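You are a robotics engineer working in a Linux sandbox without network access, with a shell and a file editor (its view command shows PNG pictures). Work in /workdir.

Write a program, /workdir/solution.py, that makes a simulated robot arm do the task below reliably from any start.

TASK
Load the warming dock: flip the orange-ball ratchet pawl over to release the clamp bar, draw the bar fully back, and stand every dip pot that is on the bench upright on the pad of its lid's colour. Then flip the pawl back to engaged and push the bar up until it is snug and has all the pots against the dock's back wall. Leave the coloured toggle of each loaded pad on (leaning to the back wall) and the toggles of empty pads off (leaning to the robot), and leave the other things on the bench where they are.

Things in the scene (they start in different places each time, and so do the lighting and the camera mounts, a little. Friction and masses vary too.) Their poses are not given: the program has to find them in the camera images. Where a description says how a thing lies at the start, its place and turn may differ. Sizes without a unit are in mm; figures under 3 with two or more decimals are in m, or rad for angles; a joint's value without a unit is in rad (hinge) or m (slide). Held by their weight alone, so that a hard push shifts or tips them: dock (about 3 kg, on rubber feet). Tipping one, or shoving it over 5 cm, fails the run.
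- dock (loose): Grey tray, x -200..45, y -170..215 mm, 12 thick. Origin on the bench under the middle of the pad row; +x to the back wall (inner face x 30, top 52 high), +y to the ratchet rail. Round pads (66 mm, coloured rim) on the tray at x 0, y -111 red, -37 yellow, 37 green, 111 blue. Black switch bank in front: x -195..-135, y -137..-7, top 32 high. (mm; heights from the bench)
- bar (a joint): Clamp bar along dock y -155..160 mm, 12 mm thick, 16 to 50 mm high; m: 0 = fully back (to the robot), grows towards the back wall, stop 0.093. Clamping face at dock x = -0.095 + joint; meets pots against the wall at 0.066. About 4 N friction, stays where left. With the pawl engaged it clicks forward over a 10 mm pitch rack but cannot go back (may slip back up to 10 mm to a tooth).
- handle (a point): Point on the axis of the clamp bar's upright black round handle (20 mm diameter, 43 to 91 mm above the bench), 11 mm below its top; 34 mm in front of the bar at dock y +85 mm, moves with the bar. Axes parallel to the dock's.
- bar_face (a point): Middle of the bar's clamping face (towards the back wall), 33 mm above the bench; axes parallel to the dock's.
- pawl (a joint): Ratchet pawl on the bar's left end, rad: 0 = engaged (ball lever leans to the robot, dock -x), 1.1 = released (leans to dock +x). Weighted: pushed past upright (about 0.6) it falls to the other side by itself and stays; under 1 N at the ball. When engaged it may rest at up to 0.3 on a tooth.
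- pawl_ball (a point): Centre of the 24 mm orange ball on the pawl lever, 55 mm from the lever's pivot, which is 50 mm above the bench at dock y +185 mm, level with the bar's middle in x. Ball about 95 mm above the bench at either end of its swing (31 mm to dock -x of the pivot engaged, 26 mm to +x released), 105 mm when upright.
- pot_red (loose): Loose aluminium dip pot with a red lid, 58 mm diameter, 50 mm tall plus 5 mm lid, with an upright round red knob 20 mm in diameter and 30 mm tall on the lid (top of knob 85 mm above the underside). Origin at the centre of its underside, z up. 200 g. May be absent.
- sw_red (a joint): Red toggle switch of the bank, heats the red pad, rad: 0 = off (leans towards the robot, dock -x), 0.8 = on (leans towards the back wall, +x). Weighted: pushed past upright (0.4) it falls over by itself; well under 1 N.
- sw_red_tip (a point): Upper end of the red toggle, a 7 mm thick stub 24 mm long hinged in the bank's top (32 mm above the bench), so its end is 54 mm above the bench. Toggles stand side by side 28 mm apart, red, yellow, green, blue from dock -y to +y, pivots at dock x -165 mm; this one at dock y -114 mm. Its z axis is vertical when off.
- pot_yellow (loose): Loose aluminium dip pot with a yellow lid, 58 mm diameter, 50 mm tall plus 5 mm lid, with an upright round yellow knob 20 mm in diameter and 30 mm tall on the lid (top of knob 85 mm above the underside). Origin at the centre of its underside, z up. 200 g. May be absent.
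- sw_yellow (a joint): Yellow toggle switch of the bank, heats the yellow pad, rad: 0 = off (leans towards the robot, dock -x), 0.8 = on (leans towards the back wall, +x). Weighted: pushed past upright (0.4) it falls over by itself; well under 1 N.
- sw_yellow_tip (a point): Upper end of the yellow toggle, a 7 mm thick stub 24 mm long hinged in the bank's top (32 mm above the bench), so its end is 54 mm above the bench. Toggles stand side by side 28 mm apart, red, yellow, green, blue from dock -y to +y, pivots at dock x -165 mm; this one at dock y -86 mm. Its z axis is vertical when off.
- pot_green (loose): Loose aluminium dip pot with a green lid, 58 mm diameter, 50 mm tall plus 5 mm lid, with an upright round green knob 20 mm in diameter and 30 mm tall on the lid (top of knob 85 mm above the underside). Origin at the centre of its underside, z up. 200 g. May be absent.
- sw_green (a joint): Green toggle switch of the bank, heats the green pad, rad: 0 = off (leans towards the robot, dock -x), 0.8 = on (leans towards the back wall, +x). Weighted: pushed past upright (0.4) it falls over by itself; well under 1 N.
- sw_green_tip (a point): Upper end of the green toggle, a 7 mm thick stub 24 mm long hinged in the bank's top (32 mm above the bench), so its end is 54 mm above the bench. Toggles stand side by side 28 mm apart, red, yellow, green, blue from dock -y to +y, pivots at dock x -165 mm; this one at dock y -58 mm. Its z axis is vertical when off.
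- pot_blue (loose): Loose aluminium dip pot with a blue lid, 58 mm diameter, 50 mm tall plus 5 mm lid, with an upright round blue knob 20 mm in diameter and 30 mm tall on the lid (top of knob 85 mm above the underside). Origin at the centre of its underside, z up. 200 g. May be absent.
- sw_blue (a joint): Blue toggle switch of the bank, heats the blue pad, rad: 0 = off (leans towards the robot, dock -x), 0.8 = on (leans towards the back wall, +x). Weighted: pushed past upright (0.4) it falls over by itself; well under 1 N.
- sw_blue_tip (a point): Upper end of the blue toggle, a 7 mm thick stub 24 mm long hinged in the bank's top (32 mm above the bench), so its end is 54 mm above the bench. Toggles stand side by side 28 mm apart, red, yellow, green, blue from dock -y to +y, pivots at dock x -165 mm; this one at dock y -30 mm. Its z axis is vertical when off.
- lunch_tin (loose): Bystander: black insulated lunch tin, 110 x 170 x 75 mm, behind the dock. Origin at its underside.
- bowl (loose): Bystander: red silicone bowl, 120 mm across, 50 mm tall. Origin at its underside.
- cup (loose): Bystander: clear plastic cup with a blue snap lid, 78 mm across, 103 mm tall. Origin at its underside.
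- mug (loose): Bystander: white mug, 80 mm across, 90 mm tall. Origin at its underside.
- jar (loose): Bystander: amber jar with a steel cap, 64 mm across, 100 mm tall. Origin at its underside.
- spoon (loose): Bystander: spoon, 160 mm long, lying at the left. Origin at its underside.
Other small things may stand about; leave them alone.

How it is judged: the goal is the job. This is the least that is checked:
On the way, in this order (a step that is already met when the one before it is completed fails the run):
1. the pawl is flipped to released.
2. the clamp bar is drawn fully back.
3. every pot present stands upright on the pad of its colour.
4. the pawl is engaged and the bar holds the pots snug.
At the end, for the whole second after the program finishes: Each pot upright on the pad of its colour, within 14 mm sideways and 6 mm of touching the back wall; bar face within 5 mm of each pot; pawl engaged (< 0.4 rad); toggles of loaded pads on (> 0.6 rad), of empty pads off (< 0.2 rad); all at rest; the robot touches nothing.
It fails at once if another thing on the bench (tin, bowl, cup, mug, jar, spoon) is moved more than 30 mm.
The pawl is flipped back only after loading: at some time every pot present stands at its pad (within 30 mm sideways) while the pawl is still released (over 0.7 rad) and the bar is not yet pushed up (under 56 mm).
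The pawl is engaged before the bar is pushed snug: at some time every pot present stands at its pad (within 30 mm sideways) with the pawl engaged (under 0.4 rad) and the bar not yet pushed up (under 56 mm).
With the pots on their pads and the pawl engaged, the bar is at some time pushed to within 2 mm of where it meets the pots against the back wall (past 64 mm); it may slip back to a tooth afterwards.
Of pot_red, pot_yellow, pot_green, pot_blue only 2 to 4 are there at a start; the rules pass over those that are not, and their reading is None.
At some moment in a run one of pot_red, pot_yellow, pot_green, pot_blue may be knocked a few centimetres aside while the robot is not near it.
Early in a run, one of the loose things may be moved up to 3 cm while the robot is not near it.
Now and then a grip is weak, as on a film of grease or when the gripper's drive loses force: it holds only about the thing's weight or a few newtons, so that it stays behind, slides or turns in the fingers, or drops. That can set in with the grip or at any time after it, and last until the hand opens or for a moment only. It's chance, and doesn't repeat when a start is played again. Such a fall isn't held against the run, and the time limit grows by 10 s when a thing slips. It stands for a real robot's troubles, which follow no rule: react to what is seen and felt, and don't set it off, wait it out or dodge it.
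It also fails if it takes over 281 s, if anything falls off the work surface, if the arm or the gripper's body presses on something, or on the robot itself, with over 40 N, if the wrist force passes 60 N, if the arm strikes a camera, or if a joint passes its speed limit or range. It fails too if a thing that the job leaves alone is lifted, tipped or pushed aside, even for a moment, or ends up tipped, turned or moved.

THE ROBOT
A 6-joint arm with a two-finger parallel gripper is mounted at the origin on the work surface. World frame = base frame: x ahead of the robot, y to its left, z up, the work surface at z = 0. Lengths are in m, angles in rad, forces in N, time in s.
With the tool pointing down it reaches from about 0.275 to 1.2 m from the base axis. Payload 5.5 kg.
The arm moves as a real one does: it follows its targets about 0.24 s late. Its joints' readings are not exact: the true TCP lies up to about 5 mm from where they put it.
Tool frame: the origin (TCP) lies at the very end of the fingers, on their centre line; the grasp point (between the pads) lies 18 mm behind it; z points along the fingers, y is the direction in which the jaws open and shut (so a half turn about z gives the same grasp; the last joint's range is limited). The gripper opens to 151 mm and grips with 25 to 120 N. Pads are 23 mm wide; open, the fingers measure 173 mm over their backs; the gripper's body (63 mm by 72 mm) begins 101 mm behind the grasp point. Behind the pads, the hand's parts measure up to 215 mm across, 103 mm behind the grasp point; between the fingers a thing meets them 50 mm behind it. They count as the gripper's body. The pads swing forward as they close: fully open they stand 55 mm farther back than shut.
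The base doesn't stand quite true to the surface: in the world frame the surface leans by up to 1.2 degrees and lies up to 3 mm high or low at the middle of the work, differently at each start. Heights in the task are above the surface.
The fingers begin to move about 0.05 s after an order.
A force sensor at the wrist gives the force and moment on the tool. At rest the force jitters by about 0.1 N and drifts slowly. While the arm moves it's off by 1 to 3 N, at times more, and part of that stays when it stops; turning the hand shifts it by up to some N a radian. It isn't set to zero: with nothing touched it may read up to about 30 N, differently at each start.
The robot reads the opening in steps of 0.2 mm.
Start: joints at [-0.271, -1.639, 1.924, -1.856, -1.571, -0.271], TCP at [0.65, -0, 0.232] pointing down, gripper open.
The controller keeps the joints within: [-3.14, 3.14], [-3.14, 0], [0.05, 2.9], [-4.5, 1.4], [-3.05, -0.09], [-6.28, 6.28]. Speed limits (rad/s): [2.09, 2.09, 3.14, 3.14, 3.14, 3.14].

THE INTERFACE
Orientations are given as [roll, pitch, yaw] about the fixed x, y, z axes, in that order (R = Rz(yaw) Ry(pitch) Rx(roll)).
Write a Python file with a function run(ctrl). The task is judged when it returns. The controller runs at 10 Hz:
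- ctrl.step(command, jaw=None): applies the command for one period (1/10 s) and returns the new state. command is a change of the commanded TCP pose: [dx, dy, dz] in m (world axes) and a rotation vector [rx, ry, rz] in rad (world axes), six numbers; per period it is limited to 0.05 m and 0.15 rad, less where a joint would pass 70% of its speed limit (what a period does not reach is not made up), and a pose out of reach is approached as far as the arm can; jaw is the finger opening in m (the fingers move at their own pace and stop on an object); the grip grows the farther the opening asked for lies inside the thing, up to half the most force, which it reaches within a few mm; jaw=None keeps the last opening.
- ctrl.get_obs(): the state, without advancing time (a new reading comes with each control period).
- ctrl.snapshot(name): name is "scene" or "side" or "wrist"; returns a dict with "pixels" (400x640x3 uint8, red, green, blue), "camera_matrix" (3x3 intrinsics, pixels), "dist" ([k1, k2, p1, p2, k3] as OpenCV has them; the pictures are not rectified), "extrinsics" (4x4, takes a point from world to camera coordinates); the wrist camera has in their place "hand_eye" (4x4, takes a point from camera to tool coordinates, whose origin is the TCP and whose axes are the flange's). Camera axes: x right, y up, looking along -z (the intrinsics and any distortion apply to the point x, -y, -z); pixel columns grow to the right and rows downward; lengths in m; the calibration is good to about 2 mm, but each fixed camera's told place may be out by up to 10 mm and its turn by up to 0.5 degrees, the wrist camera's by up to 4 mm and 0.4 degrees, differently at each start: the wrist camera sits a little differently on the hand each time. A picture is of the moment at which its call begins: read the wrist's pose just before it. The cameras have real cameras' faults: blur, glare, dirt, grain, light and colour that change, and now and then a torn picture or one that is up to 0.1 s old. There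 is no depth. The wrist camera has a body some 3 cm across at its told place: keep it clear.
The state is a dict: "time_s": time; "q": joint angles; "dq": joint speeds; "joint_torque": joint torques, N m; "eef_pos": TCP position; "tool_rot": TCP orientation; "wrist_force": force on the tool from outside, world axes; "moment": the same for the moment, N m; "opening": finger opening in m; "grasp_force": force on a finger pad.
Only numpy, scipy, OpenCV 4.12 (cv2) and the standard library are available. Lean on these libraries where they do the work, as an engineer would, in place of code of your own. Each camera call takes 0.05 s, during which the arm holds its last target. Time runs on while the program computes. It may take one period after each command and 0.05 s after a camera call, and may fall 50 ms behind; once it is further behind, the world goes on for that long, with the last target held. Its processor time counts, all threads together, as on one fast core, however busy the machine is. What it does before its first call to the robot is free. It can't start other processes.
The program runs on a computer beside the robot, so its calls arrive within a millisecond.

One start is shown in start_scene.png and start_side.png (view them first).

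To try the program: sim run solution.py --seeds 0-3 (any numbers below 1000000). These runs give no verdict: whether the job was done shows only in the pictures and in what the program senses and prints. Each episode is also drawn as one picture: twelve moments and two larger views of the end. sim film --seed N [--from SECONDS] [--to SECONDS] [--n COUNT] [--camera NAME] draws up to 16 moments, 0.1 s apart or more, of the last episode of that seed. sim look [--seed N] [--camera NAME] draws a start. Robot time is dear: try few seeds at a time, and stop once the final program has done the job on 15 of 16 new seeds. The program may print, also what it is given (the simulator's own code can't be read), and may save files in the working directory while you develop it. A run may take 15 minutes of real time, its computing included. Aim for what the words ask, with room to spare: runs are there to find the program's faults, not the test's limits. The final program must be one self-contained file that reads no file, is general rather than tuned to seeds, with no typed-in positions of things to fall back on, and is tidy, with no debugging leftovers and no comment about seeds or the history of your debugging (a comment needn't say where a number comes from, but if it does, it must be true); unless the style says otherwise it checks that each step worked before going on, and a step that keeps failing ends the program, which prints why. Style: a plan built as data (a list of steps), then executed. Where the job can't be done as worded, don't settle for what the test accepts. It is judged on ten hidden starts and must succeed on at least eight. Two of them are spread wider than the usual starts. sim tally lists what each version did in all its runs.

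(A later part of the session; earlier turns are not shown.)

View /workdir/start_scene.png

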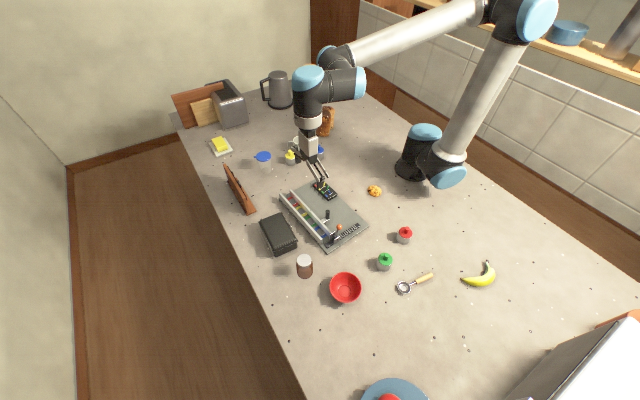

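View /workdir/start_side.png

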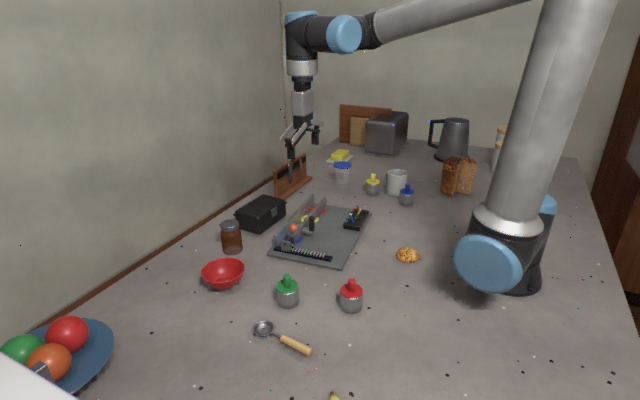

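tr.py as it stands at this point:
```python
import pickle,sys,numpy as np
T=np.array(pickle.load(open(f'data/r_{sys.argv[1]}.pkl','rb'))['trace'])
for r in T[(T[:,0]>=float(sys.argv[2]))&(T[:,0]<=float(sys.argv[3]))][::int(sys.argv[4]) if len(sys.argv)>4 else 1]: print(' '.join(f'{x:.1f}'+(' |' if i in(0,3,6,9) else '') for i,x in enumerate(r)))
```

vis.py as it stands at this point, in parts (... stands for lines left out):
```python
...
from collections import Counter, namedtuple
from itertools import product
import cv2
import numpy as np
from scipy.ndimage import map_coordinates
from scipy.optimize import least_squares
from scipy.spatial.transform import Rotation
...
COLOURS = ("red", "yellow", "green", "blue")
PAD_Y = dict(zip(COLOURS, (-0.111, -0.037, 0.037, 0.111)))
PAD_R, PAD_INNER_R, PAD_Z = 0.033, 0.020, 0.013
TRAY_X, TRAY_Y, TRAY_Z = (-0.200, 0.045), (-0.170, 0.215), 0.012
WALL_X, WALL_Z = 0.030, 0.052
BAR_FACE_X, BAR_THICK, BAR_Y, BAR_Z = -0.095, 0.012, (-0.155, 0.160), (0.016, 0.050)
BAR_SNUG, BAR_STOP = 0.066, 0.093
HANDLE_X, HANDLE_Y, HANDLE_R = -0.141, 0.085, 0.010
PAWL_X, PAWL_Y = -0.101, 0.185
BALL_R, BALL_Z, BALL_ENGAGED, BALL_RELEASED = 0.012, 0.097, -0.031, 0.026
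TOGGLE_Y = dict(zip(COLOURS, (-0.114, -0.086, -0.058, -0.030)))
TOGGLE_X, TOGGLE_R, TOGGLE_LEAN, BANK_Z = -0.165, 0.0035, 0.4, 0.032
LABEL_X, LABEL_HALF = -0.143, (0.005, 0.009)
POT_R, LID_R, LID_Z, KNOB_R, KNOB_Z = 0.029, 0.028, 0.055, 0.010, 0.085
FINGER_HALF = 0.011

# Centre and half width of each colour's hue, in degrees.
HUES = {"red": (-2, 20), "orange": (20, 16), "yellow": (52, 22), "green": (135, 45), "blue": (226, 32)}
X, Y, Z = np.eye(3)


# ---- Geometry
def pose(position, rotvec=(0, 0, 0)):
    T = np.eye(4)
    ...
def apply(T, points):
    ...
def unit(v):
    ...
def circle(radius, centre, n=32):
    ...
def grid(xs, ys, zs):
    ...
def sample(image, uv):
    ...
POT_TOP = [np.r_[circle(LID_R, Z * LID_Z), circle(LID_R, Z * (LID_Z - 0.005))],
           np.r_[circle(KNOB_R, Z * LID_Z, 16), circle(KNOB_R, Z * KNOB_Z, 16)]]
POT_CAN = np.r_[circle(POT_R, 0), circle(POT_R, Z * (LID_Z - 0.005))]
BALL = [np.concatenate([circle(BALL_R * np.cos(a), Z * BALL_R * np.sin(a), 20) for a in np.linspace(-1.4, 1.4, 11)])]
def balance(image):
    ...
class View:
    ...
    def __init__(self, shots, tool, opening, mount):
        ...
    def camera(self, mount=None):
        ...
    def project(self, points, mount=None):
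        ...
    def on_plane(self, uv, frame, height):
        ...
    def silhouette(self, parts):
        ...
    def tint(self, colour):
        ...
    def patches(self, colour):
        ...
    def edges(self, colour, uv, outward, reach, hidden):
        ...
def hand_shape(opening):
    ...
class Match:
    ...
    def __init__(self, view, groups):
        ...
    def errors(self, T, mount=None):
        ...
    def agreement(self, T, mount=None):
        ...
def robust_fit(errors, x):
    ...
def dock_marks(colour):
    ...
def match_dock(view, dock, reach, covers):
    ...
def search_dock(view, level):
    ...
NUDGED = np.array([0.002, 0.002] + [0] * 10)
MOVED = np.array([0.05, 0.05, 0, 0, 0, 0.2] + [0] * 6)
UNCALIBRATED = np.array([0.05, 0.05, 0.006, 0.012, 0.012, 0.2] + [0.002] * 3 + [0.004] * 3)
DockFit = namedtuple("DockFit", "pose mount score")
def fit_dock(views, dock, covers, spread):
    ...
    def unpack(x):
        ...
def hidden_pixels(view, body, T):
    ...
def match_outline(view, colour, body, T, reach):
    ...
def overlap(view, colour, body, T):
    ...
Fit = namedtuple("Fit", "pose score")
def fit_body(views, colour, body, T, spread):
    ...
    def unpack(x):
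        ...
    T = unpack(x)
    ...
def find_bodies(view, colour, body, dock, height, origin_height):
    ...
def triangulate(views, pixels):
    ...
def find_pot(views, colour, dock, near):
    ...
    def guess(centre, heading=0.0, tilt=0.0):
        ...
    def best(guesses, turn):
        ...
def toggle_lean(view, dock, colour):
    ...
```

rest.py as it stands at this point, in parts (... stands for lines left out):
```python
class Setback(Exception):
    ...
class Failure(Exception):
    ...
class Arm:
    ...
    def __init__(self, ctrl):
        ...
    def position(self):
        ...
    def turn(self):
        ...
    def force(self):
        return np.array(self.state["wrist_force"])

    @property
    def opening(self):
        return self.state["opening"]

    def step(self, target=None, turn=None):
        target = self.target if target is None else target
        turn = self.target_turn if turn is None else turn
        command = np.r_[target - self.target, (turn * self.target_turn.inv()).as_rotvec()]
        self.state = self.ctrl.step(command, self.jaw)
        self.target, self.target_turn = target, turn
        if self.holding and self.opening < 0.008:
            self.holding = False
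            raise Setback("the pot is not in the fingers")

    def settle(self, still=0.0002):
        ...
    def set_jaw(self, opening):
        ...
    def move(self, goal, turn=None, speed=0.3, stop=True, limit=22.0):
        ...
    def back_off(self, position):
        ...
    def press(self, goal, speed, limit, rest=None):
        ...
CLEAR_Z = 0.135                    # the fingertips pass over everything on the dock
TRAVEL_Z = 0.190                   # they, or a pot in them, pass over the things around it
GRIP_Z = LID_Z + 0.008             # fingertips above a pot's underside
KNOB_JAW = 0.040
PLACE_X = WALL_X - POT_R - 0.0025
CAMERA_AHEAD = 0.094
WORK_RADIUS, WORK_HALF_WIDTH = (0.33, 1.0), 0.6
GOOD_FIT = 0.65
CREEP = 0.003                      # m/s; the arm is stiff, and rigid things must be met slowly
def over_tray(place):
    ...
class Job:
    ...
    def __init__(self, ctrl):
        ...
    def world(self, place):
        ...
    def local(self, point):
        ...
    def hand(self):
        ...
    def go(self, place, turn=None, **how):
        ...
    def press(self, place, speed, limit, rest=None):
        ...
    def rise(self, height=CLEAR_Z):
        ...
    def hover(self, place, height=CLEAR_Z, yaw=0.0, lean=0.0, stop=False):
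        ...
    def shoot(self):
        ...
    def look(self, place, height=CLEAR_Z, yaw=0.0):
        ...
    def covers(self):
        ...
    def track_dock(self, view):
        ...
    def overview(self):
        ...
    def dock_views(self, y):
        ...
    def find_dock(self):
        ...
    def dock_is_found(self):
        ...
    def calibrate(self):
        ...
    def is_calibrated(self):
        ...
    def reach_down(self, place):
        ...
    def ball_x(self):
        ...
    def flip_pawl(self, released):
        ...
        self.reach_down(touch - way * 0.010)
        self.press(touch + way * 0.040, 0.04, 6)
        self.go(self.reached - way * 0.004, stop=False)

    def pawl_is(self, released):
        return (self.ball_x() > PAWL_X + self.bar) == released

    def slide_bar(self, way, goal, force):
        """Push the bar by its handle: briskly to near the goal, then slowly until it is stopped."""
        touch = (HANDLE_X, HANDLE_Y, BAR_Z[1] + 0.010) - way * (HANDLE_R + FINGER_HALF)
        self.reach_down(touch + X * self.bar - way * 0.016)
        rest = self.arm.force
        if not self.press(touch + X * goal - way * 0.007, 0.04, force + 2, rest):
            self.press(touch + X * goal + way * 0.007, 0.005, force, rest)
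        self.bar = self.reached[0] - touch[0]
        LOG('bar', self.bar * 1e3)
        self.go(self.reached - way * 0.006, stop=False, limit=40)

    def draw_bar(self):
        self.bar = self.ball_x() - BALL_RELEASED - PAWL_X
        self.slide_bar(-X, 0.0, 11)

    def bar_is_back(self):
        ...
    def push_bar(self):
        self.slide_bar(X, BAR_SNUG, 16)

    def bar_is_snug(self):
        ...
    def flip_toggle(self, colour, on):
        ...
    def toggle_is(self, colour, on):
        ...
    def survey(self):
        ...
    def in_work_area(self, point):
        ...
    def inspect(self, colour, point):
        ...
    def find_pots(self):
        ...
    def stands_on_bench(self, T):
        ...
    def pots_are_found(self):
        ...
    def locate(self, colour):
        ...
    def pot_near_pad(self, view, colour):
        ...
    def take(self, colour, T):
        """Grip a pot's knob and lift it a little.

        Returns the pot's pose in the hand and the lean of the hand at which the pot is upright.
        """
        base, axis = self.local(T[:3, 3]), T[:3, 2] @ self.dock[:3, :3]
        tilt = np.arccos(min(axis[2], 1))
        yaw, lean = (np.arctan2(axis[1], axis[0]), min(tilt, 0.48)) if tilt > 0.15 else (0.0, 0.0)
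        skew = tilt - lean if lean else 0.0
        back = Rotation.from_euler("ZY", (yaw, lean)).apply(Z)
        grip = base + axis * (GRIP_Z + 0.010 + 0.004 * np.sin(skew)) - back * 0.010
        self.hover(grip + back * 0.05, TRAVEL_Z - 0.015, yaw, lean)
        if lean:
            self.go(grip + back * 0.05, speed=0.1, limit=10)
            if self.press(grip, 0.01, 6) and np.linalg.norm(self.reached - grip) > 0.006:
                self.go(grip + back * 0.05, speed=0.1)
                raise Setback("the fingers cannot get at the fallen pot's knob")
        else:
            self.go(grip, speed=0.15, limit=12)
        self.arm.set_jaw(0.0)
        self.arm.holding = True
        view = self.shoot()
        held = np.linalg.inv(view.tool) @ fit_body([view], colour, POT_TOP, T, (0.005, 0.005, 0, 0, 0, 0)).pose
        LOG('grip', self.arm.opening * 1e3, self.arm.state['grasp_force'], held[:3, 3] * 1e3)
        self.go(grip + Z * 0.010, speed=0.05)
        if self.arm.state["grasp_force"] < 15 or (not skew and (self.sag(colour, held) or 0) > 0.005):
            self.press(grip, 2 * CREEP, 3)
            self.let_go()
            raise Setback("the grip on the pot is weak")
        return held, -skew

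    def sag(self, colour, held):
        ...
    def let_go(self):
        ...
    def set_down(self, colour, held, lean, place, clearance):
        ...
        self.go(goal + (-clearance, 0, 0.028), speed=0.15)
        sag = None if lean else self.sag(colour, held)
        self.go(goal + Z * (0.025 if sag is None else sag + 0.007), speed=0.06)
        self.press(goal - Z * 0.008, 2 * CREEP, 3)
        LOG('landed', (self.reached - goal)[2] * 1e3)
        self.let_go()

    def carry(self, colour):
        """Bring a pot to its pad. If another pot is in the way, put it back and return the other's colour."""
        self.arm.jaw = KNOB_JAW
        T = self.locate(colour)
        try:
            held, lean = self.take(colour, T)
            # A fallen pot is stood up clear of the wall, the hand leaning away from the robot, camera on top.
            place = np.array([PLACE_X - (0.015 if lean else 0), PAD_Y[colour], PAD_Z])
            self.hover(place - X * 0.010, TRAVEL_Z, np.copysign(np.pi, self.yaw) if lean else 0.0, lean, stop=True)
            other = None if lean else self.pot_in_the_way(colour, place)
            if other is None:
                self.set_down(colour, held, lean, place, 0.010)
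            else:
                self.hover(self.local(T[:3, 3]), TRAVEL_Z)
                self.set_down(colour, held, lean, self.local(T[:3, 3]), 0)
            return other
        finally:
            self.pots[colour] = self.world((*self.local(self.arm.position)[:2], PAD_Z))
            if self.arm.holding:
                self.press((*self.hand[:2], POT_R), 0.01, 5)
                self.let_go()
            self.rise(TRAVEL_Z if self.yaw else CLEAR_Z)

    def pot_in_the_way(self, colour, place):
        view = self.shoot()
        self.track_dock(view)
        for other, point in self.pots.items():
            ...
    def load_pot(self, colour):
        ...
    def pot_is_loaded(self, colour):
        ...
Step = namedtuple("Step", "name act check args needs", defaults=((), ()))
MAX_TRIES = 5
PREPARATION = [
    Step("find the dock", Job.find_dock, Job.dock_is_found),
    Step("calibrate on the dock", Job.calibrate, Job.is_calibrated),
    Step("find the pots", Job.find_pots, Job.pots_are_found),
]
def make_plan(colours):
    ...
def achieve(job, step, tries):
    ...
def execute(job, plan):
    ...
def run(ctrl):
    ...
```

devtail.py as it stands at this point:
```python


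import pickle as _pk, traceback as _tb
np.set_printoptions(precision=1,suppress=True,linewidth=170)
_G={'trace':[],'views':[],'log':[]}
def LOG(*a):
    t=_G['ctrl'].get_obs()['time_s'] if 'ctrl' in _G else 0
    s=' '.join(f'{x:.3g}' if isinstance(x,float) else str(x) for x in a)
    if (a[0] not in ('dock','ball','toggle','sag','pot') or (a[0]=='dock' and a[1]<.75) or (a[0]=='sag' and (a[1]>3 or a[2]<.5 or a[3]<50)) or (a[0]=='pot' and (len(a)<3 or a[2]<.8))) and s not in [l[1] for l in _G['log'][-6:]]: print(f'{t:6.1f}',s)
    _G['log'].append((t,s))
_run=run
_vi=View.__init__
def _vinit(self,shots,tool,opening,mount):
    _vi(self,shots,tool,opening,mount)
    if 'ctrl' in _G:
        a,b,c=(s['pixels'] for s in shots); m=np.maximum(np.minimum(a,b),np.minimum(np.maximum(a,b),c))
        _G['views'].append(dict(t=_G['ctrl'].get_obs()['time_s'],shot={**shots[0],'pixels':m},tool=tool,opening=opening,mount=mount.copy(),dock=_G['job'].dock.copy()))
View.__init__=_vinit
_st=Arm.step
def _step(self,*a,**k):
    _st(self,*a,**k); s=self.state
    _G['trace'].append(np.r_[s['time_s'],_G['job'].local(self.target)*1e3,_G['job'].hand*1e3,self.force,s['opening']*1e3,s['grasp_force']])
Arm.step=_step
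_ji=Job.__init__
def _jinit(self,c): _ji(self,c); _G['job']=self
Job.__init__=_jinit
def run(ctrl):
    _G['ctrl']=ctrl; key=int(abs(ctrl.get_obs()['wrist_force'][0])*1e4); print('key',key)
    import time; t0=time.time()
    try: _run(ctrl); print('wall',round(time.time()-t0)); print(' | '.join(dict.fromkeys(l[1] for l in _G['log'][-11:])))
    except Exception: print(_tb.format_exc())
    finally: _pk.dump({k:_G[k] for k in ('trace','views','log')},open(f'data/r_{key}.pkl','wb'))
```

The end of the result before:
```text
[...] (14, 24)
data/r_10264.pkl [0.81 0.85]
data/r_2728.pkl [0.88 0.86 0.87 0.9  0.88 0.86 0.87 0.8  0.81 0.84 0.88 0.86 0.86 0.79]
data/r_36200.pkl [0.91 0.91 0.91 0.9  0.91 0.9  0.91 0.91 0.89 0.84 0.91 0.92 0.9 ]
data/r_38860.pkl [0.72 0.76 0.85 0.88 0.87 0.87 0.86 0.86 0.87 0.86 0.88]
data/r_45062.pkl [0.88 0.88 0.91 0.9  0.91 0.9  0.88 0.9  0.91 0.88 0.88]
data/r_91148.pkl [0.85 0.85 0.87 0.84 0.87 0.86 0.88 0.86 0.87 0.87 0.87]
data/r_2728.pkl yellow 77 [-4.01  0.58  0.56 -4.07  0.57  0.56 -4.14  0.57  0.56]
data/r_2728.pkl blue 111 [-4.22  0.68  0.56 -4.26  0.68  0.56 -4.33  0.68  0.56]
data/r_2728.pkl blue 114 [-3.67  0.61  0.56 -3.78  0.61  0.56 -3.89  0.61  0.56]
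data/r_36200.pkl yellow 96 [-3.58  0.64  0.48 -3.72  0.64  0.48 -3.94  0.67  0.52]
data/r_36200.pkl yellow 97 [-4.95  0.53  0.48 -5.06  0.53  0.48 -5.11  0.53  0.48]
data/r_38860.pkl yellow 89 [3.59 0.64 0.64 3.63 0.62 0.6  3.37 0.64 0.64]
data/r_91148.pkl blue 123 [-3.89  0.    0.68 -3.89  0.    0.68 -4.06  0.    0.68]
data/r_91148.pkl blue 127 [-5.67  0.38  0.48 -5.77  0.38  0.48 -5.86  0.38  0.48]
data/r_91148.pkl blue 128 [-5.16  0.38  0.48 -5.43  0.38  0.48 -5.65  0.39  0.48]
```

```bash
cd /workdir; cat > ed.py <<'E'
class F:
    def __init__(s,p): s.p=p; s.s=open(p).read()
    def rep(s,a,b,new):
        i=s.s.index(a); j=s.s.index(b,i) if b else len(s.s); s.s=s.s[:i]+new+s.s[j:]; s.w()
    def sub(s,a,b):
        assert a in s.s,a
        s.s=s.s.replace(a,b); s.w()
    def w(s): open(s.p,'w').write(s.s)
E
python3 - <<'E'
from ed import F
v=F('vis.py'); v.sub('"orange": (20, 16)','"orange": (14, 24)')
r=F('rest.py')
r.rep("    def slide_bar","        LOG('bar'",'''    def slide_bar(self, way, goal, force):
        """Push the bar by its handle: briskly to near the goal, then slowly until it takes `force` more."""
        touch = (HANDLE_X, HANDLE_Y, BAR_Z[1] + 0.010) - way * (HANDLE_R + FINGER_HALF)
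        self.reach_down(touch + X * self.bar - way * 0.016)
        if not self.press(touch + X * goal - way * 0.006, 0.04, 15):
            self.press(touch + X * goal + way * 0.005, 0.005, force)
        self.bar = max(self.reached[0] - touch[0], 0.0)
''')
r.sub("LOG('bar', self.bar * 1e3)","LOG('bar', (self.reached[0] - touch[0]) * 1e3)")
r.sub("slide_bar(-X, 0.0, 11)","slide_bar(-X, 0.0, 4)"); r.sub("slide_bar(X, BAR_SNUG, 16)","slide_bar(X, BAR_SNUG, 5 + 1.5 * len(self.pots))")
r.sub('''    def step(self, target=None''','''    @property
    def grip_is_firm(self):
        return self.state["grasp_force"] > 30

    def step(self, target=None''')
r.sub('self.arm.state["grasp_force"] < 15 or','not self.arm.grip_is_firm or')
r.rep("    def carry","        finally",'''    def carry(self, colour):
        """Bring a pot to its pad. If another pot is in the way, put it back and return the other's colour."""
        self.arm.jaw = KNOB_JAW
        T = self.locate(colour)
        source = self.local(T[:3, 3])
        try:
            held, lean = self.take(colour, T)
            self.rise(TRAVEL_Z)
            if not self.arm.grip_is_firm and not self.yaw:
                self.set_down(colour, held, lean, source, 0)
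                raise Setback("the grip on the pot went weak")
            # A fallen pot is stood up clear of the wall, the hand leaning away from the robot, camera on top.
            place = np.array([PLACE_X - (0.015 if lean else 0), PAD_Y[colour], PAD_Z])
            self.hover(place - X * 0.010, TRAVEL_Z, np.copysign(np.pi, self.yaw) if lean else 0.0, lean, stop=True)
            other = None if lean else self.pot_in_the_way(colour, place)
            if other is None:
                self.set_down(colour, held, lean, place, 0.010)
            else:
                self.hover(self.local(T[:3, 3]), TRAVEL_Z)
                self.set_down(colour, held, lean, self.local(T[:3, 3]), 0)
            return other
''')
d=F('devtail.py'); d.sub("_G['job'].hand*1e3","_G['job'].local(self.position)*1e3")
E
cat > drophook.py <<'E'

_st2=Arm.step; _D={'n':0,'done':set()}
_c=Job.carry
def _carry(self,c): _D['c']=c; return _c(self,c)
Job.carry=_carry
def _step2(self,*a,**k):
    j=_G['job']; h=j.local(self.position)
    if self.holding and _D['c'] not in _D['done'] and len(_D['done'])<2 and h[2]>.17 and abs(h[1]-.02)<(.27,.21)[len(_D['done'])]:
        _D['done'].add(_D['c']); LOG('TEST DROP',h*1e3); self.jaw=.026; _st2(self,*a,**k); _D['n']=1; return
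    if _D['n']: _D['n']=0; _st2(self,*a,**k); self.jaw=0.; return
    _st2(self,*a,**k)
Arm.step=_step2
E
cat vis.py rest.py devtail.py drophook.py > devdrop.py; time sim run devdrop.py --seeds 1,3,4,13
```

```text
seed 1: ran (209.58 s, 6.58 s of it while the program computed)
  peaks (forces smoothed over 0.04 s; joint_speed as a share of its limit): {'wrist_N': 21.91, 'joint_speed': 0.52}
  printed:
    key 10264
       0.0 s: find the dock
       1.9 dock 0 0.76 [0. 0.] [614.4 124.3]
       1.6 s: calibrate on the dock
      13.6 cal 0.923 [615.3 122.9  -3.5] [0.4 1.3 5.3] [ 1.   1.1 -0.4  1.9 -3.1 -0.2]
      19.7 touch 1.08
      19.7 s: find the pots
      32.1 red [([-140.0, -444.0], 0.94), ([-140.0, -440.0], 0.93), ([-143.0, -438.0], 0.92)]
      32.4 yellow [([-340.0, -105.0], 0.58), ([-336.0, -66.0], 0.52)]
      37.1 inspect yellow 0.445 [-356.6  -58.4  -60.3] [  0.  -0. 100.]
      37.3 green [([-40.0, 305.0], 0.95), ([-36.0, 305.0], 0.72)]
      41.2 inspect green 0.96 [-39.1 304.   -2.3] [  0.  -0. 100.]
      41.5 blue []
      43.8 s: release the pawl
      51.0 s: draw the bar back
      58.8 bar -0.938
      61.0 s: load the red pot
      65.6 inspect red 0.956 [-141.7 -438.2    5.1] [  0.  -0. 100.]
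      68.9 grip 15.4 60.9 [ 0.3 -0.5 63.5]
      71.9 TEST DROP [ -57.3 -230.   189.9]
      72.3 s: setback: the pot is not in the fingers
      74.3 pot red 0.595 [-12.   17.2]
      76.2 pot red 0.578 [-10.4  -9.8]
      77.9 pot red 0.566 [-10.3   5.2]
      79.2 s: load the red pot
      83.4 inspect red 0.751 [ -28.2 -212.9   34.2] [ -8.7 -99.4  -6.2]
      93.5 grip 15.3 61.9 [-70.3   0.1  20.9]
     105.5 landed -0.622
     110.7 s: load the red pot
     114.3 inspect red 0.908 [ -16.1 -109.3   14.8] [  0.  -0. 100.]
     117.5 grip 15.6 60.7 [-0.7 -0.7 63.6]
     124.5 landed 2.46
     127.3 s: load the green pot
     131.2 inspect green 0.934 [-73.8 364.6  -1.4] [  0.  -0. 100.]
     134.3 grip 15.3 61.9 [-0.8  0.1 63.6]
     137.1 TEST DROP [-43.2 209.8 189.9]
     137.5 s: setback: the pot is not in the fingers
     139.2 dock 0.749 0.754 [ 0.1 -0.5] [-0.2 -0.1]
     139.3 pot green 0 [-15.  -48.2]
     140.5 pot green 0 [-14.8 -57.7]
     142.1 pot green 0 [-2.9 10.6]
     143.4 s: load the green pot
     147.3 inspect green 0.724 [ 3.1 42.  42.5] [-21.  -97.5  -7.1]
     157.2 grip 15.9 60.6 [-73.3   1.4  13.9]
     169.2 landed -1.96
     174.7 pot green 0.689 [-20.1   1.7]
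     174.4 s: load the green pot
     178.7 inspect green 0.852 [-20.3  38.2  12.9] [  0.  -0. 100.]
     182.0 grip 15.6 61.4 [-1.2 -0.7 63.6]
     183.0 sag -0.0367 0.491 60.7
     189.2 landed 0.654
     191.8 s: engage the pawl
     198.9 s: push the bar snug
     205.5 bar 64.6
    Done: loaded red, green
    wall 433
    toggle yellow -0.939 | toggle green 0.817 | toggle blue -0.574 | pot red 0.958 [ 1.1 -0.3] | pot green 0.908 [1.  0.5] | ball -61.8 187 0.835 | toggle red 0.913
seed 3: ran (239.02 s, 7.52 s of it while the program computed)
  peaks (forces smoothed over 0.04 s; joint_speed as a share of its limit): {'wrist_N': 31.37, 'joint_speed': 0.5}
  printed:
    key 32966
       0.0 s: find the dock
       1.8 dock 0 0.779 [0. 0.] [682.7 -98.5]
       1.6 s: calibrate on the dock
       3.5 dock 0.711 0.76 [-0.3 -1. ] [-0.2 -0.9]
      13.6 cal 0.898 [682.5 -98.6  -3.3] [ 0.8 -1.   1.1] [-0.1 -1.7 -0.4 -0.2 -3.9  1.2]
      20.0 touch 0.384
      20.0 s: find the pots
      32.4 red []
      32.7 yellow [([-121.0, 376.0], 0.92), ([-120.0, 376.0], 0.92), ([-120.0, 372.0], 0.9)]
      32.8 green [([-316.0, -124.0], 0.95), ([-316.0, -124.0], 0.95), ([-316.0, -126.0], 0.94), ([-317.0, -123.0], 0.93)]
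      33.0 blue []
      35.3 s: release the pawl
      42.5 s: draw the bar back
      50.4 bar -0.603
      52.6 s: load the yellow pot
      57.0 inspect yellow 0.921 [-120.4  376.4   -1.8] [ -0.  -0. 100.]
      60.3 grip 15.4 62.1 [-0.9 -0.3 63.6]
      63.0 TEST DROP [-92.5 274.9 189.8]
      63.4 s: setback: the pot is not in the fingers
      65.2 pot yellow 0.615 [-12.6   7.4]
      66.8 pot yellow 0.602 [-11.2  -9. ]
      68.4 pot yellow 0.595 [-11.    6.3]
      69.3 s: load the yellow pot
      73.4 inspect yellow 0.336 [  0.3 -30.4 -36.2] [ -0.  -0. 100.]
      88.2 inspect yellow 0.308 [ -1.8 -35.9 -21.4] [ -0.  -0. 100.]
      92.3 inspect yellow 0.904 [-27.6 320.4  27.8] [-29.2  95.6  -2.7]
     102.6 grip 15 61.8 [-68.7  -0.3  23.8]
     114.8 landed -3
     120.2 pot yellow 0.689 [-16.3  -2.1]
     120.0 s: load the yellow pot
     123.8 inspect yellow 0.751 [-16.9 -38.6  13.5] [ -0.  -0. 100.]
     127.1 grip 15.6 61.1 [-0.  -0.7 63.5]
     131.0 s: setback: the grip on the pot is weak
     132.8 pot yellow 0.691 [-16.1  -2.2]
     132.6 s: load the yellow pot
     136.4 inspect yellow 0.747 [-16.6 -38.7  13.5] [ -0.  -0. 100.]
     139.7 grip 15.6 61.3 [-0.1 -0.8 63.6]
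     140.8 sag -0.948 0.441 60.7
     146.9 landed 1.1
     149.6 s: load the green pot
     153.8 inspect green 0.945 [-338.6  -51.6    2.2] [ -0.  -0. 100.]
     157.3 grip 15.6 61.2 [-0.1 -0.7 63.5]
     159.2 TEST DROP [-338.1  -52.3  171.9]
     159.6 s: setback: the pot is not in the fingers
     161.0 s: load the green pot
     165.2 inspect green 0.68 [-349.3   31.1   38.5] [-26.6  95.3 -14.6]
     175.4 grip 15.4 66.7 [-71.   -0.8  16.9]
     178.3 s: setback: the hand met something on its way
     180.8 s: load the green pot
     185.5 inspect green 0.789 [-342.1   33.3   26.4] [-23.1  97.3  -1.5]
     195.4 grip 15.1 68.5 [-69.2  -0.4  25.9]
     198.3 s: setback: the hand met something on its way
     200.8 s: load the green pot
     205.4 inspect green 0.8 [-341.2   33.5   26.5] [-23.3  97.2  -1.9]
     215.2 grip 15.1 68.2 [-70.4  -0.1  25.8]
     218.0 s: setback: the hand met something on its way
     220.5 s: load the green pot
     225.2 inspect green 0.786 [-334.2   35.    26.7] [-27.   96.3  -2.3]
     234.9 grip 15.1 68.7 [-70.9  -0.1  25.4]
     237.7 s: setback: the hand met something on its way
    Stopped: could not load the green pot in 5 tries: the hand met something on its way
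    wall 464
    ball -74.8 187 0.86 | inspect green 0.789 [-342.1   33.3   26.4] [-23.1  97.3  -1.5] | grip 15.1 68.5 [-69.2  -0.4  25.9] | dock 0.947 0.947 [ 0. -0.] [ 0. -0.] | ball -74.8 187 0.869 | inspect green 0.8 [-341.2   33.5   26.5] [-23.3  97.2  -1.9] | grip 15.1 68.2 [-70.4  -0.1  25.8] | dock 0.947 0.939 [-0.  0.] [-0.  0.] | ball -74.8 187 0.854 | inspect green 0.786 [-334.2   35.    26.7] [-27.   96.3  -2.3] | grip 15.1 68.7 [-70.9  -0.1  25.4]
seed 4: stopped at 281.01 s: out of time (281.01 s, 9.18 s of it while the program computed)
  peaks (forces smoothed over 0.04 s; joint_speed as a share of its limit): {'wrist_N': 19.3, 'joint_speed': 0.67}
  printed:
    Traceback (most recent call last):
      File "/workdir/devdrop.py", line 966, in run
        try: _run(ctrl); print('wall',round(time.time()-t0)); print(' | '.join(dict.fromkeys(l[1] for l in _G['log'][-11:])))
             ~~~~^^^^^^
      File "/workdir/devdrop.py", line 932, in run
        execute(job, make_plan(list(job.pots)))
        ~~~~~~~^^^^^^^^^^^^^^^^^^^^^^^^^^^^^^^^
      File "/workdir/devdrop.py", line 925, in execute
        achieve(job, step, tries)
        ~~~~~~~^^^^^^^^^^^^^^^^^^
      File "/workdir/devdrop.py", line 912, in achieve
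        step.act(job, *step.args)
        ~~~~~~~~^^^^^^^^^^^^^^^^^
      File "/workdir/devdrop.py", line 657, in flip_pawl
        self.press(touch + way * 0.040, 0.04, 6)
        ~~~~~~~~~~^^^^^^^^^^^^^^^^^^^^^^^^^^^^^^
      File "/workdir/devdrop.py", line 527, in press
        contact = self.arm.press(self.world(place), speed, limit, rest)
      File "/workdir/devdrop.py", line 468, in press
        self.step(start + min(i / n, 1) * (goal - start))
        ~~~~~~~~~^^^^^^^^^^^^^^^^^^^^^^^^^^^^^^^^^^^^^^^^
      File "/workdir/devdrop.py", line 979, in _step2
        _st2(self,*a,**k)
        ~~~~^^^^^^^^^^^^^
      File "/workdir/devdrop.py", line 957, in _step
        _st(self,*a,**k); s=self.state
        ~~~^^^^^^^^^^^^^
      File "/workdir/devdrop.py", line 415, in step
        self.state = self.ctrl.step(command, self.jaw)
                     ~~~~~~~~~~~~~~^^^^^^^^^^^^^^^^^^^
    Over: ended
    
    During handling of the above exception, another exception occurred:
    
    Traceback (most recent call last):
      File "/workdir/devdrop.py", line 968, in run
        finally: _pk.dump({k:_G[k] for k in ('trace','views','log')},open(f'data/r_{key}.pkl','wb'))
                 ~~~~~~~~^^^^^^^^^^^^^^^^^^^^^^^^^^^^^^^^^^^^^^^^^^^^^^^^^^^^^^^^^^^^^^^^^^^^^^^^^^^
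    OSError: [Errno 27] File too large
    key 82331
       0.0 s: find the dock
       1.9 dock 0 0.828 [0. 0.] [ 669.5 -105.6]
       1.6 s: calibrate on the dock
      13.8 cal 0.0162 [ 672.8 -107.7   -3. ] [ 0.4 -0.2 -4.6] [ 2.3 -0.2 -0.3  2.4 -0.4 -3.2]
      13.5 s: setback: the views of the dock disagree
      13.5 s: calibrate on the dock
      15.6 dock 0.0561 0.939 [1.6 1.3] [-10.2  15.2]
      25.8 cal 0.941 [660.3 -90.3  -4.3] [ 0.4  0.8 -4.6] [-0.5 -0.7 -0.5  0.4 -0.6 -0.8]
      30.5 touch 5.23
      30.5 s: find the pots
      43.0 red []
      43.4 yellow [([-83.0, 316.0], 0.96), ([-82.0, 313.0], 0.95), ([-82.0, 316.0], 0.92), ([-348.0, 37.0], 0.58), ([-373.0, 31.0], 0.55)]
      43.6 green [([-341.0, -254.0], 0.95), ([-340.0, -257.0], 0.95), ([-341.0, -255.0], 0.93), ([-340.0, -257.0], 0.81)]
      43.9 blue [([-329.0, 378.0], 0.94), ([-329.0, 376.0], 0.93), ([-328.0, 374.0], 0.84)]
      46.2 s: release the pawl
      53.5 s: draw the bar back
      61.5 bar -0.505
      63.7 s: load the yellow pot
      67.9 inspect yellow 0.941 [-82.2 315.7  -2.4] [ -0.   0. 100.]
      71.2 grip 15.4 62.1 [-0.8  0.2 63.7]
      73.6 TEST DROP [-75.7 284.9 188.9]
      74.0 s: setback: the pot is not in the fingers
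      75.8 pot yellow 0.585 [-12.4   7.2]
      77.5 pot yellow 0.577 [-11.   -8.9]
      79.1 pot yellow 0.575 [-10.9   6.3]
      80.0 s: load the yellow pot
      84.2 inspect yellow 0.328 [ -4.6 -30.1 -34.3] [ -0.   0. 100.]
      98.8 inspect yellow 0.323 [ -2.4 -35.9 -21.9] [ -0.   0. 100.]
     103.2 inspect yellow 0.836 [-53.3 355.3  29.3] [-9.3 99.4 -6.2]
     113.2 grip 25.3 56.8 [-70.4  -3.2  21.7]
     115.0 s: setback: the pot is not in the fingers
     117.6 s: load the yellow pot
     122.2 inspect yellow 0.849 [-141.3  296.8   23.4] [99.9  3.7  3.7]
     131.7 grip 14.7 62.2 [-66.6  -0.2  28. ]
     144.9 landed -1.15
     150.4 pot yellow 0.675 [-14.5   0.2]
     150.1 s: load the yellow pot
     154.1 inspect yellow 0.722 [-14.8 -36.2  13.8] [  0.  -0. 100.]
     157.3 grip 15.6 61 [-0.8  0.1 63.6]
     158.5 sag 0.211 0.414 60.8
     164.4 landed 1.5
     167.1 s: load the green pot
     171.4 inspect green 0.952 [-340.  -255.6    5.1] [  0.  -0. 100.]
     174.8 grip 15.4 61.1 [-0.1 -0.2 63.5]
     177.3 TEST DROP [-258.4 -185.2  190. ]
     177.7 s: setback: the pot is not in the fingers
     179.3 pot green 0.562 [-12.3  -4. ]
     180.6 pot green 0.568 [-10.8  -8.9]
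     182.2 pot green 0.579 [-10.9   6.4]
     183.3 s: load the green pot
     187.5 inspect green 0.616 [-241.8 -208.8   45.5] [-93.2 -32.  -16.9]
     203.8 inspect green 0.765 [-239.5 -217.6   38. ] [-97.3 -21.3  -8.6]
     214.8 grip 15.4 61.9 [-70.5   0.1  19.8]
     232.0 s: setback: the hand did not get to its goal
     236.2 pot green 0.522 [-13.   -3.8]
     237.4 pot green 0.541 [-11.6  -8.6]
     240.2 s: load the green pot
     244.2 inspect green 0.805 [-28.5  24.7  13.8] [  0.  -0. 100.]
     247.5 grip 15.4 61.2 [-0.7  0.  63.8]
     250.5 pot yellow 0.722 [-2.   0.4]
     254.7 landed 1.51
     257.3 s: load the blue pot
     261.8 inspect blue 0.938 [-330.2  379.7   -3.3] [  0.  -0. 100.]
     265.2 grip 15.4 61.9 [-1.   0.  63.7]
     269.7 pot green 0.755 [-2.5  0.4]
     271.4 sag -1.8 0.466 60.9
     274.4 landed -0.629
     277.1 s: engage the pawl
seed 13: stopped at 201.83 s: the program stopped with an error, or used up its computing time (201.83 s, 10.28 s of it while the program computed)
  peaks (forces smoothed over 0.04 s; joint_speed as a share of its limit): {'wrist_N': 16.35, 'joint_speed': 0.5}
  printed:
    Traceback (most recent call last):
      File "/workdir/devdrop.py", line 968, in run
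        finally: _pk.dump({k:_G[k] for k in ('trace','views','log')},open(f'data/r_{key}.pkl','wb'))
                 ~~~~~~~~^^^^^^^^^^^^^^^^^^^^^^^^^^^^^^^^^^^^^^^^^^^^^^^^^^^^^^^^^^^^^^^^^^^^^^^^^^^
    OSError: [Errno 27] File too large
    key 17882
       0.0 s: find the dock
       1.9 dock 0 0.727 [0. 0.] [718.9 -84. ]
       1.6 s: calibrate on the dock
       3.5 dock 0.747 0.76 [-1.   0.4] [-1.1  0.3]
      13.7 cal 0.856 [716.6 -79.2  -3.1] [ 0.7  0.7 -2.5] [-0.4 -3.1 -0.3 -2.7  0.8  4.7]
      20.2 touch -0.142
      20.2 s: find the pots
      32.8 red []
      33.1 yellow [([-116.0, 337.0], 0.96), ([-116.0, 336.0], 0.95), ([-115.0, 335.0], 0.95), ([-420.0, 32.0], 0.56)]
      33.2 green [([-341.0, -279.0], 0.96), ([-341.0, -277.0], 0.96), ([-342.0, -277.0], 0.94)]
      33.3 blue []
      35.6 s: release the pawl
      42.9 s: draw the bar back
      50.5 bar -0.558
      52.7 s: load the yellow pot
      57.0 inspect yellow 0.939 [-107.8  401.3   -0.5] [  0.  -0. 100.]
      60.4 grip 15.3 61.9 [-1.  -0.2 63.6]
      63.0 TEST DROP [-76.6 264.9 189.8]
      63.4 s: setback: the pot is not in the fingers
      65.2 pot yellow 0.586 [-12.5   7.7]
      66.8 pot yellow 0.584 [-11.2  -8.7]
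      68.4 pot yellow 0.585 [-11.    6.7]
      69.3 s: load the yellow pot
      73.2 inspect yellow 0.345 [ -4.9 -30.1 -31.2] [  0.  -0. 100.]
      88.0 inspect yellow 0.334 [ -2.6 -36.2 -22.4] [  0.  -0. 100.]
      91.9 inspect yellow 0.398 [ -8.5 -39.7 -24.6] [  0.  -0. 100.]
      96.2 inspect yellow 0.542 [-444.9  107.7  -53.7] [  9.5 -31.3  94.5]
      95.7 s: setback: the pot cannot be found
      98.6 pot yellow 0.584 [-12.5   7.6]
     100.2 pot yellow 0.585 [-11.1  -8.7]
     101.8 pot yellow 0.586 [-10.9   6.7]
     102.7 s: load the yellow pot
     106.5 inspect yellow 0.345 [ -4.9 -30.1 -31.1] [  0.  -0. 100.]
     121.3 inspect yellow 0.333 [ -2.9 -36.2 -22.7] [  0.  -0. 100.]
     125.2 inspect yellow 0.391 [ -8.6 -39.4 -25.1] [  0.  -0. 100.]
     129.6 inspect yellow 0.534 [-439.5   64.1  -19.9] [ 7.1 42.1 90.4]
     129.0 s: setback: the pot cannot be found
     132.0 pot yellow 0.584 [-12.5   7.6]
     133.6 pot yellow 0.585 [-11.1  -8.7]
     135.2 pot yellow 0.588 [-11.    6.6]
     136.1 s: load the yellow pot
     140.0 inspect yellow 0.346 [ -4.8 -30.  -31.1] [  0.  -0. 100.]
     154.8 inspect yellow 0.335 [ -2.7 -36.2 -22.6] [  0.  -0. 100.]
     158.6 inspect yellow 0.387 [ -8.6 -39.4 -25. ] [  0.  -0. 100.]
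     163.0 inspect yellow 0.487 [-443.6   84.7  -34.4] [  0.  -0. 100.]
     162.4 s: setback: the pot cannot be found
     165.5 pot yellow 0.586 [-12.5   7.6]
     167.0 pot yellow 0.586 [-11.1  -8.7]
     168.6 pot yellow 0.589 [-10.9   6.7]
     169.5 s: load the yellow pot
     173.3 inspect yellow 0.345 [ -4.8 -30.  -31.1] [  0.  -0. 100.]
     188.1 inspect yellow 0.333 [ -2.8 -36.2 -22.6] [  0.  -0. 100.]
     191.9 inspect yellow 0.398 [ -8.6 -39.8 -24.5] [  0.  -0. 100.]
     196.3 inspect yellow 0.469 [-444.    85.3  -38.9] [  0.  -0. 100.]
     195.8 s: setback: the pot cannot be found
     198.7 pot yellow 0.587 [-12.5   7.6]
     200.2 pot yellow 0.587 [-11.1  -8.7]
     201.8 pot yellow 0.587 [-10.9   6.7]
    Stopped: could not load the yellow pot in 5 tries: the pot cannot be found
    wall 423
    pot yellow 0.589 [-10.9   6.7] | dock 0.99 0.993 [0.1 0.1] [0.1 0.1] | ball -75.2 188 0.894 | inspect yellow 0.345 [ -4.8 -30.  -31.1] [  0.  -0. 100.] | inspect yellow 0.333 [ -2.8 -36.2 -22.6] [  0.  -0. 100.] | inspect yellow 0.398 [ -8.6 -39.8 -24.5] [  0.  -0. 100.] | inspect yellow 0.469 [-444.    85.3  -38.9] [  0.  -0. 100.] | dock 0.993 0.993 [-0.1 -0.1] [-0.1 -0.1] | pot yellow 0.587 [-12.5   7.6] | pot yellow 0.587 [-11.1  -8.7] | pot yellow 0.587 [-10.9   6.7]
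seed 1 drawn, picture: /workdir/pics/film_19_1.png
seed 3 drawn, picture: /workdir/pics/film_19_3.png
seed 4 drawn, picture: /workdir/pics/film_19_4.png
seed 13 drawn, picture: /workdir/pics/film_19_13.png
4 run

real	10m2.689s
user	0m0.036s
sys	0m0.012s
```

```bash
cd /workdir; sim film --seed 13 --from 62.9 --to 66.2 --n 12 --camera side; sim film --seed 3 --from 175 --to 179 --n 8 --camera scene;  python3 tr.py 32966 175 178.6 2
```

View /workdir/pics/film_19_13.png

```text
picture: /workdir/pics/part_0_13.png
picture: /workdir/pics/part_1_3.png
175.1 | -368.2 100.2 19.6 | -367.6 99.9 20.7 | -5.5 0.8 21.6 | 18.3 31.9
175.3 | -368.2 100.2 19.6 | -366.9 99.7 21.1 | -5.2 3.1 21.9 | 15.4 66.7
175.6 | -368.4 100.0 24.0 | -367.1 99.8 21.3 | 1.5 -0.1 9.3 | 15.4 64.5
175.8 | -366.9 99.7 21.1 | -368.3 100.1 23.3 | 1.1 -0.9 -2.0 | 15.3 60.8
176.0 | -366.9 99.7 21.1 | -367.5 99.8 22.3 | -0.8 -0.0 1.7 | 15.3 62.4
176.2 | -366.9 99.7 21.1 | -366.8 99.6 21.7 | -2.7 1.0 8.1 | 15.3 64.5
176.4 | -366.9 99.7 21.1 | -366.5 99.5 21.6 | -3.4 1.4 9.7 | 15.3 64.9
176.6 | -366.5 99.5 23.4 | -366.6 99.6 21.7 | -1.3 0.3 5.2 | 15.3 63.5
176.8 | -366.8 99.7 19.1 | -366.9 99.7 22.5 | 0.3 -0.3 0.1 | 15.3 61.5
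177.0 | -366.8 99.7 21.8 | -366.8 99.7 21.4 | 1.3 0.4 2.8 | 21.7 1.7
177.2 | -366.8 99.7 21.8 | -367.1 99.8 21.2 | 1.1 -0.3 -0.1 | 39.9 0.0
177.4 | -366.8 99.7 29.8 | -367.2 99.8 21.5 | 1.1 -0.0 -0.8 | 39.9 0.0
177.6 | -366.8 99.7 69.9 | -367.1 99.8 31.9 | 1.0 0.1 -1.0 | 39.9 0.0
177.8 | -366.8 99.7 117.9 | -365.8 99.8 64.9 | 1.5 0.1 -1.5 | 39.9 0.0
178.0 | -366.8 99.7 166.0 | -365.0 99.7 109.5 | 1.5 -0.3 -0.1 | 39.9 0.0
178.2 | -366.8 99.7 190.0 | -365.2 99.7 154.1 | 1.8 -0.3 1.6 | 39.9 0.0
178.4 | -362.5 97.9 188.8 | -366.0 99.8 180.1 | 1.1 -0.3 0.8 | 39.9 0.0
```

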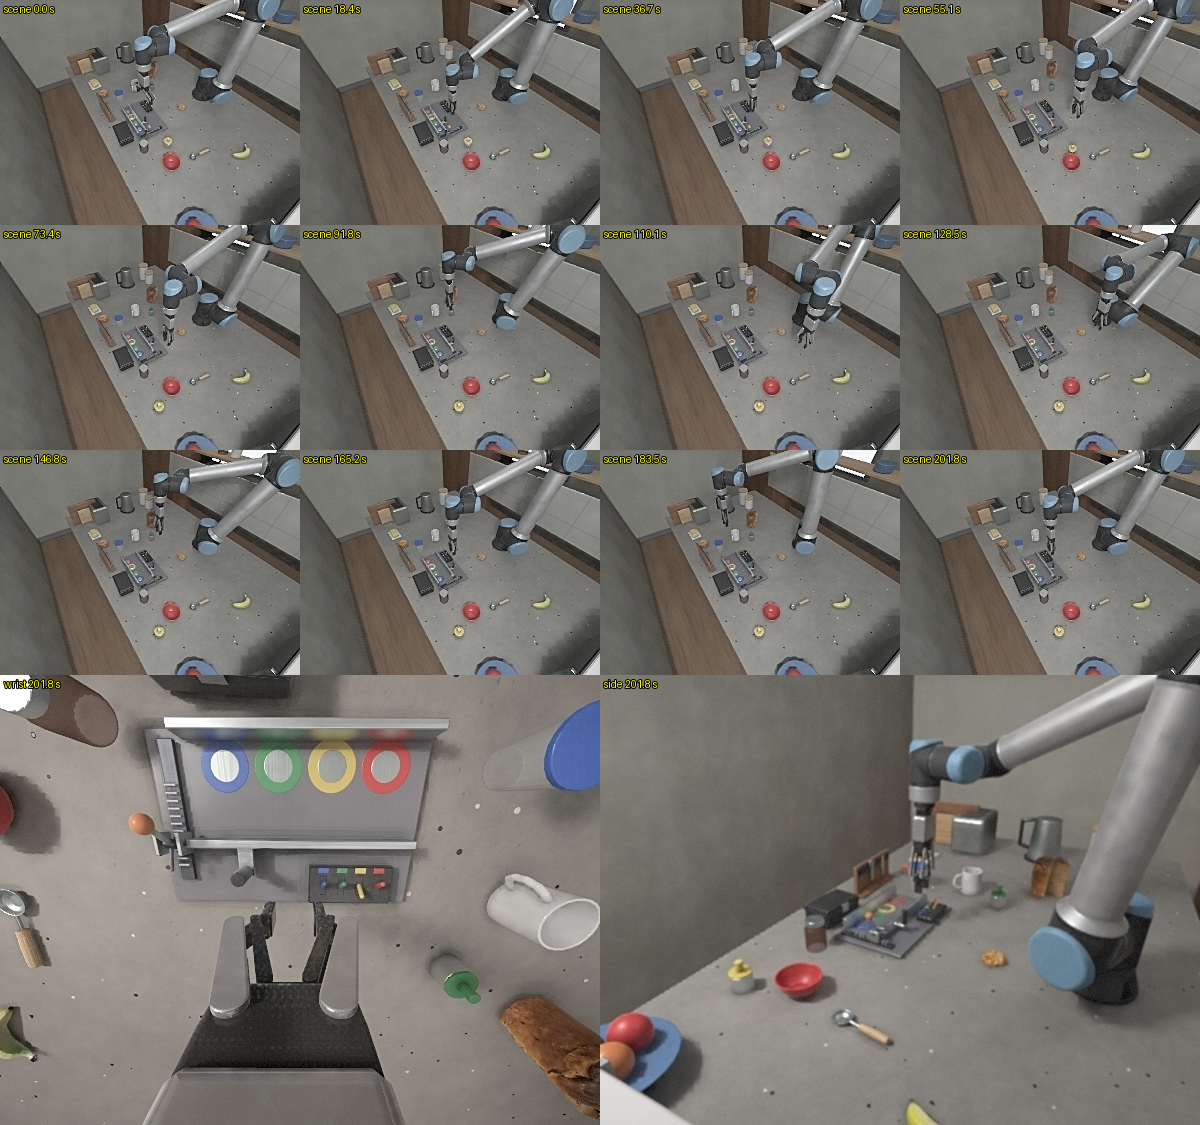

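View /workdir/pics/part_0_13.png

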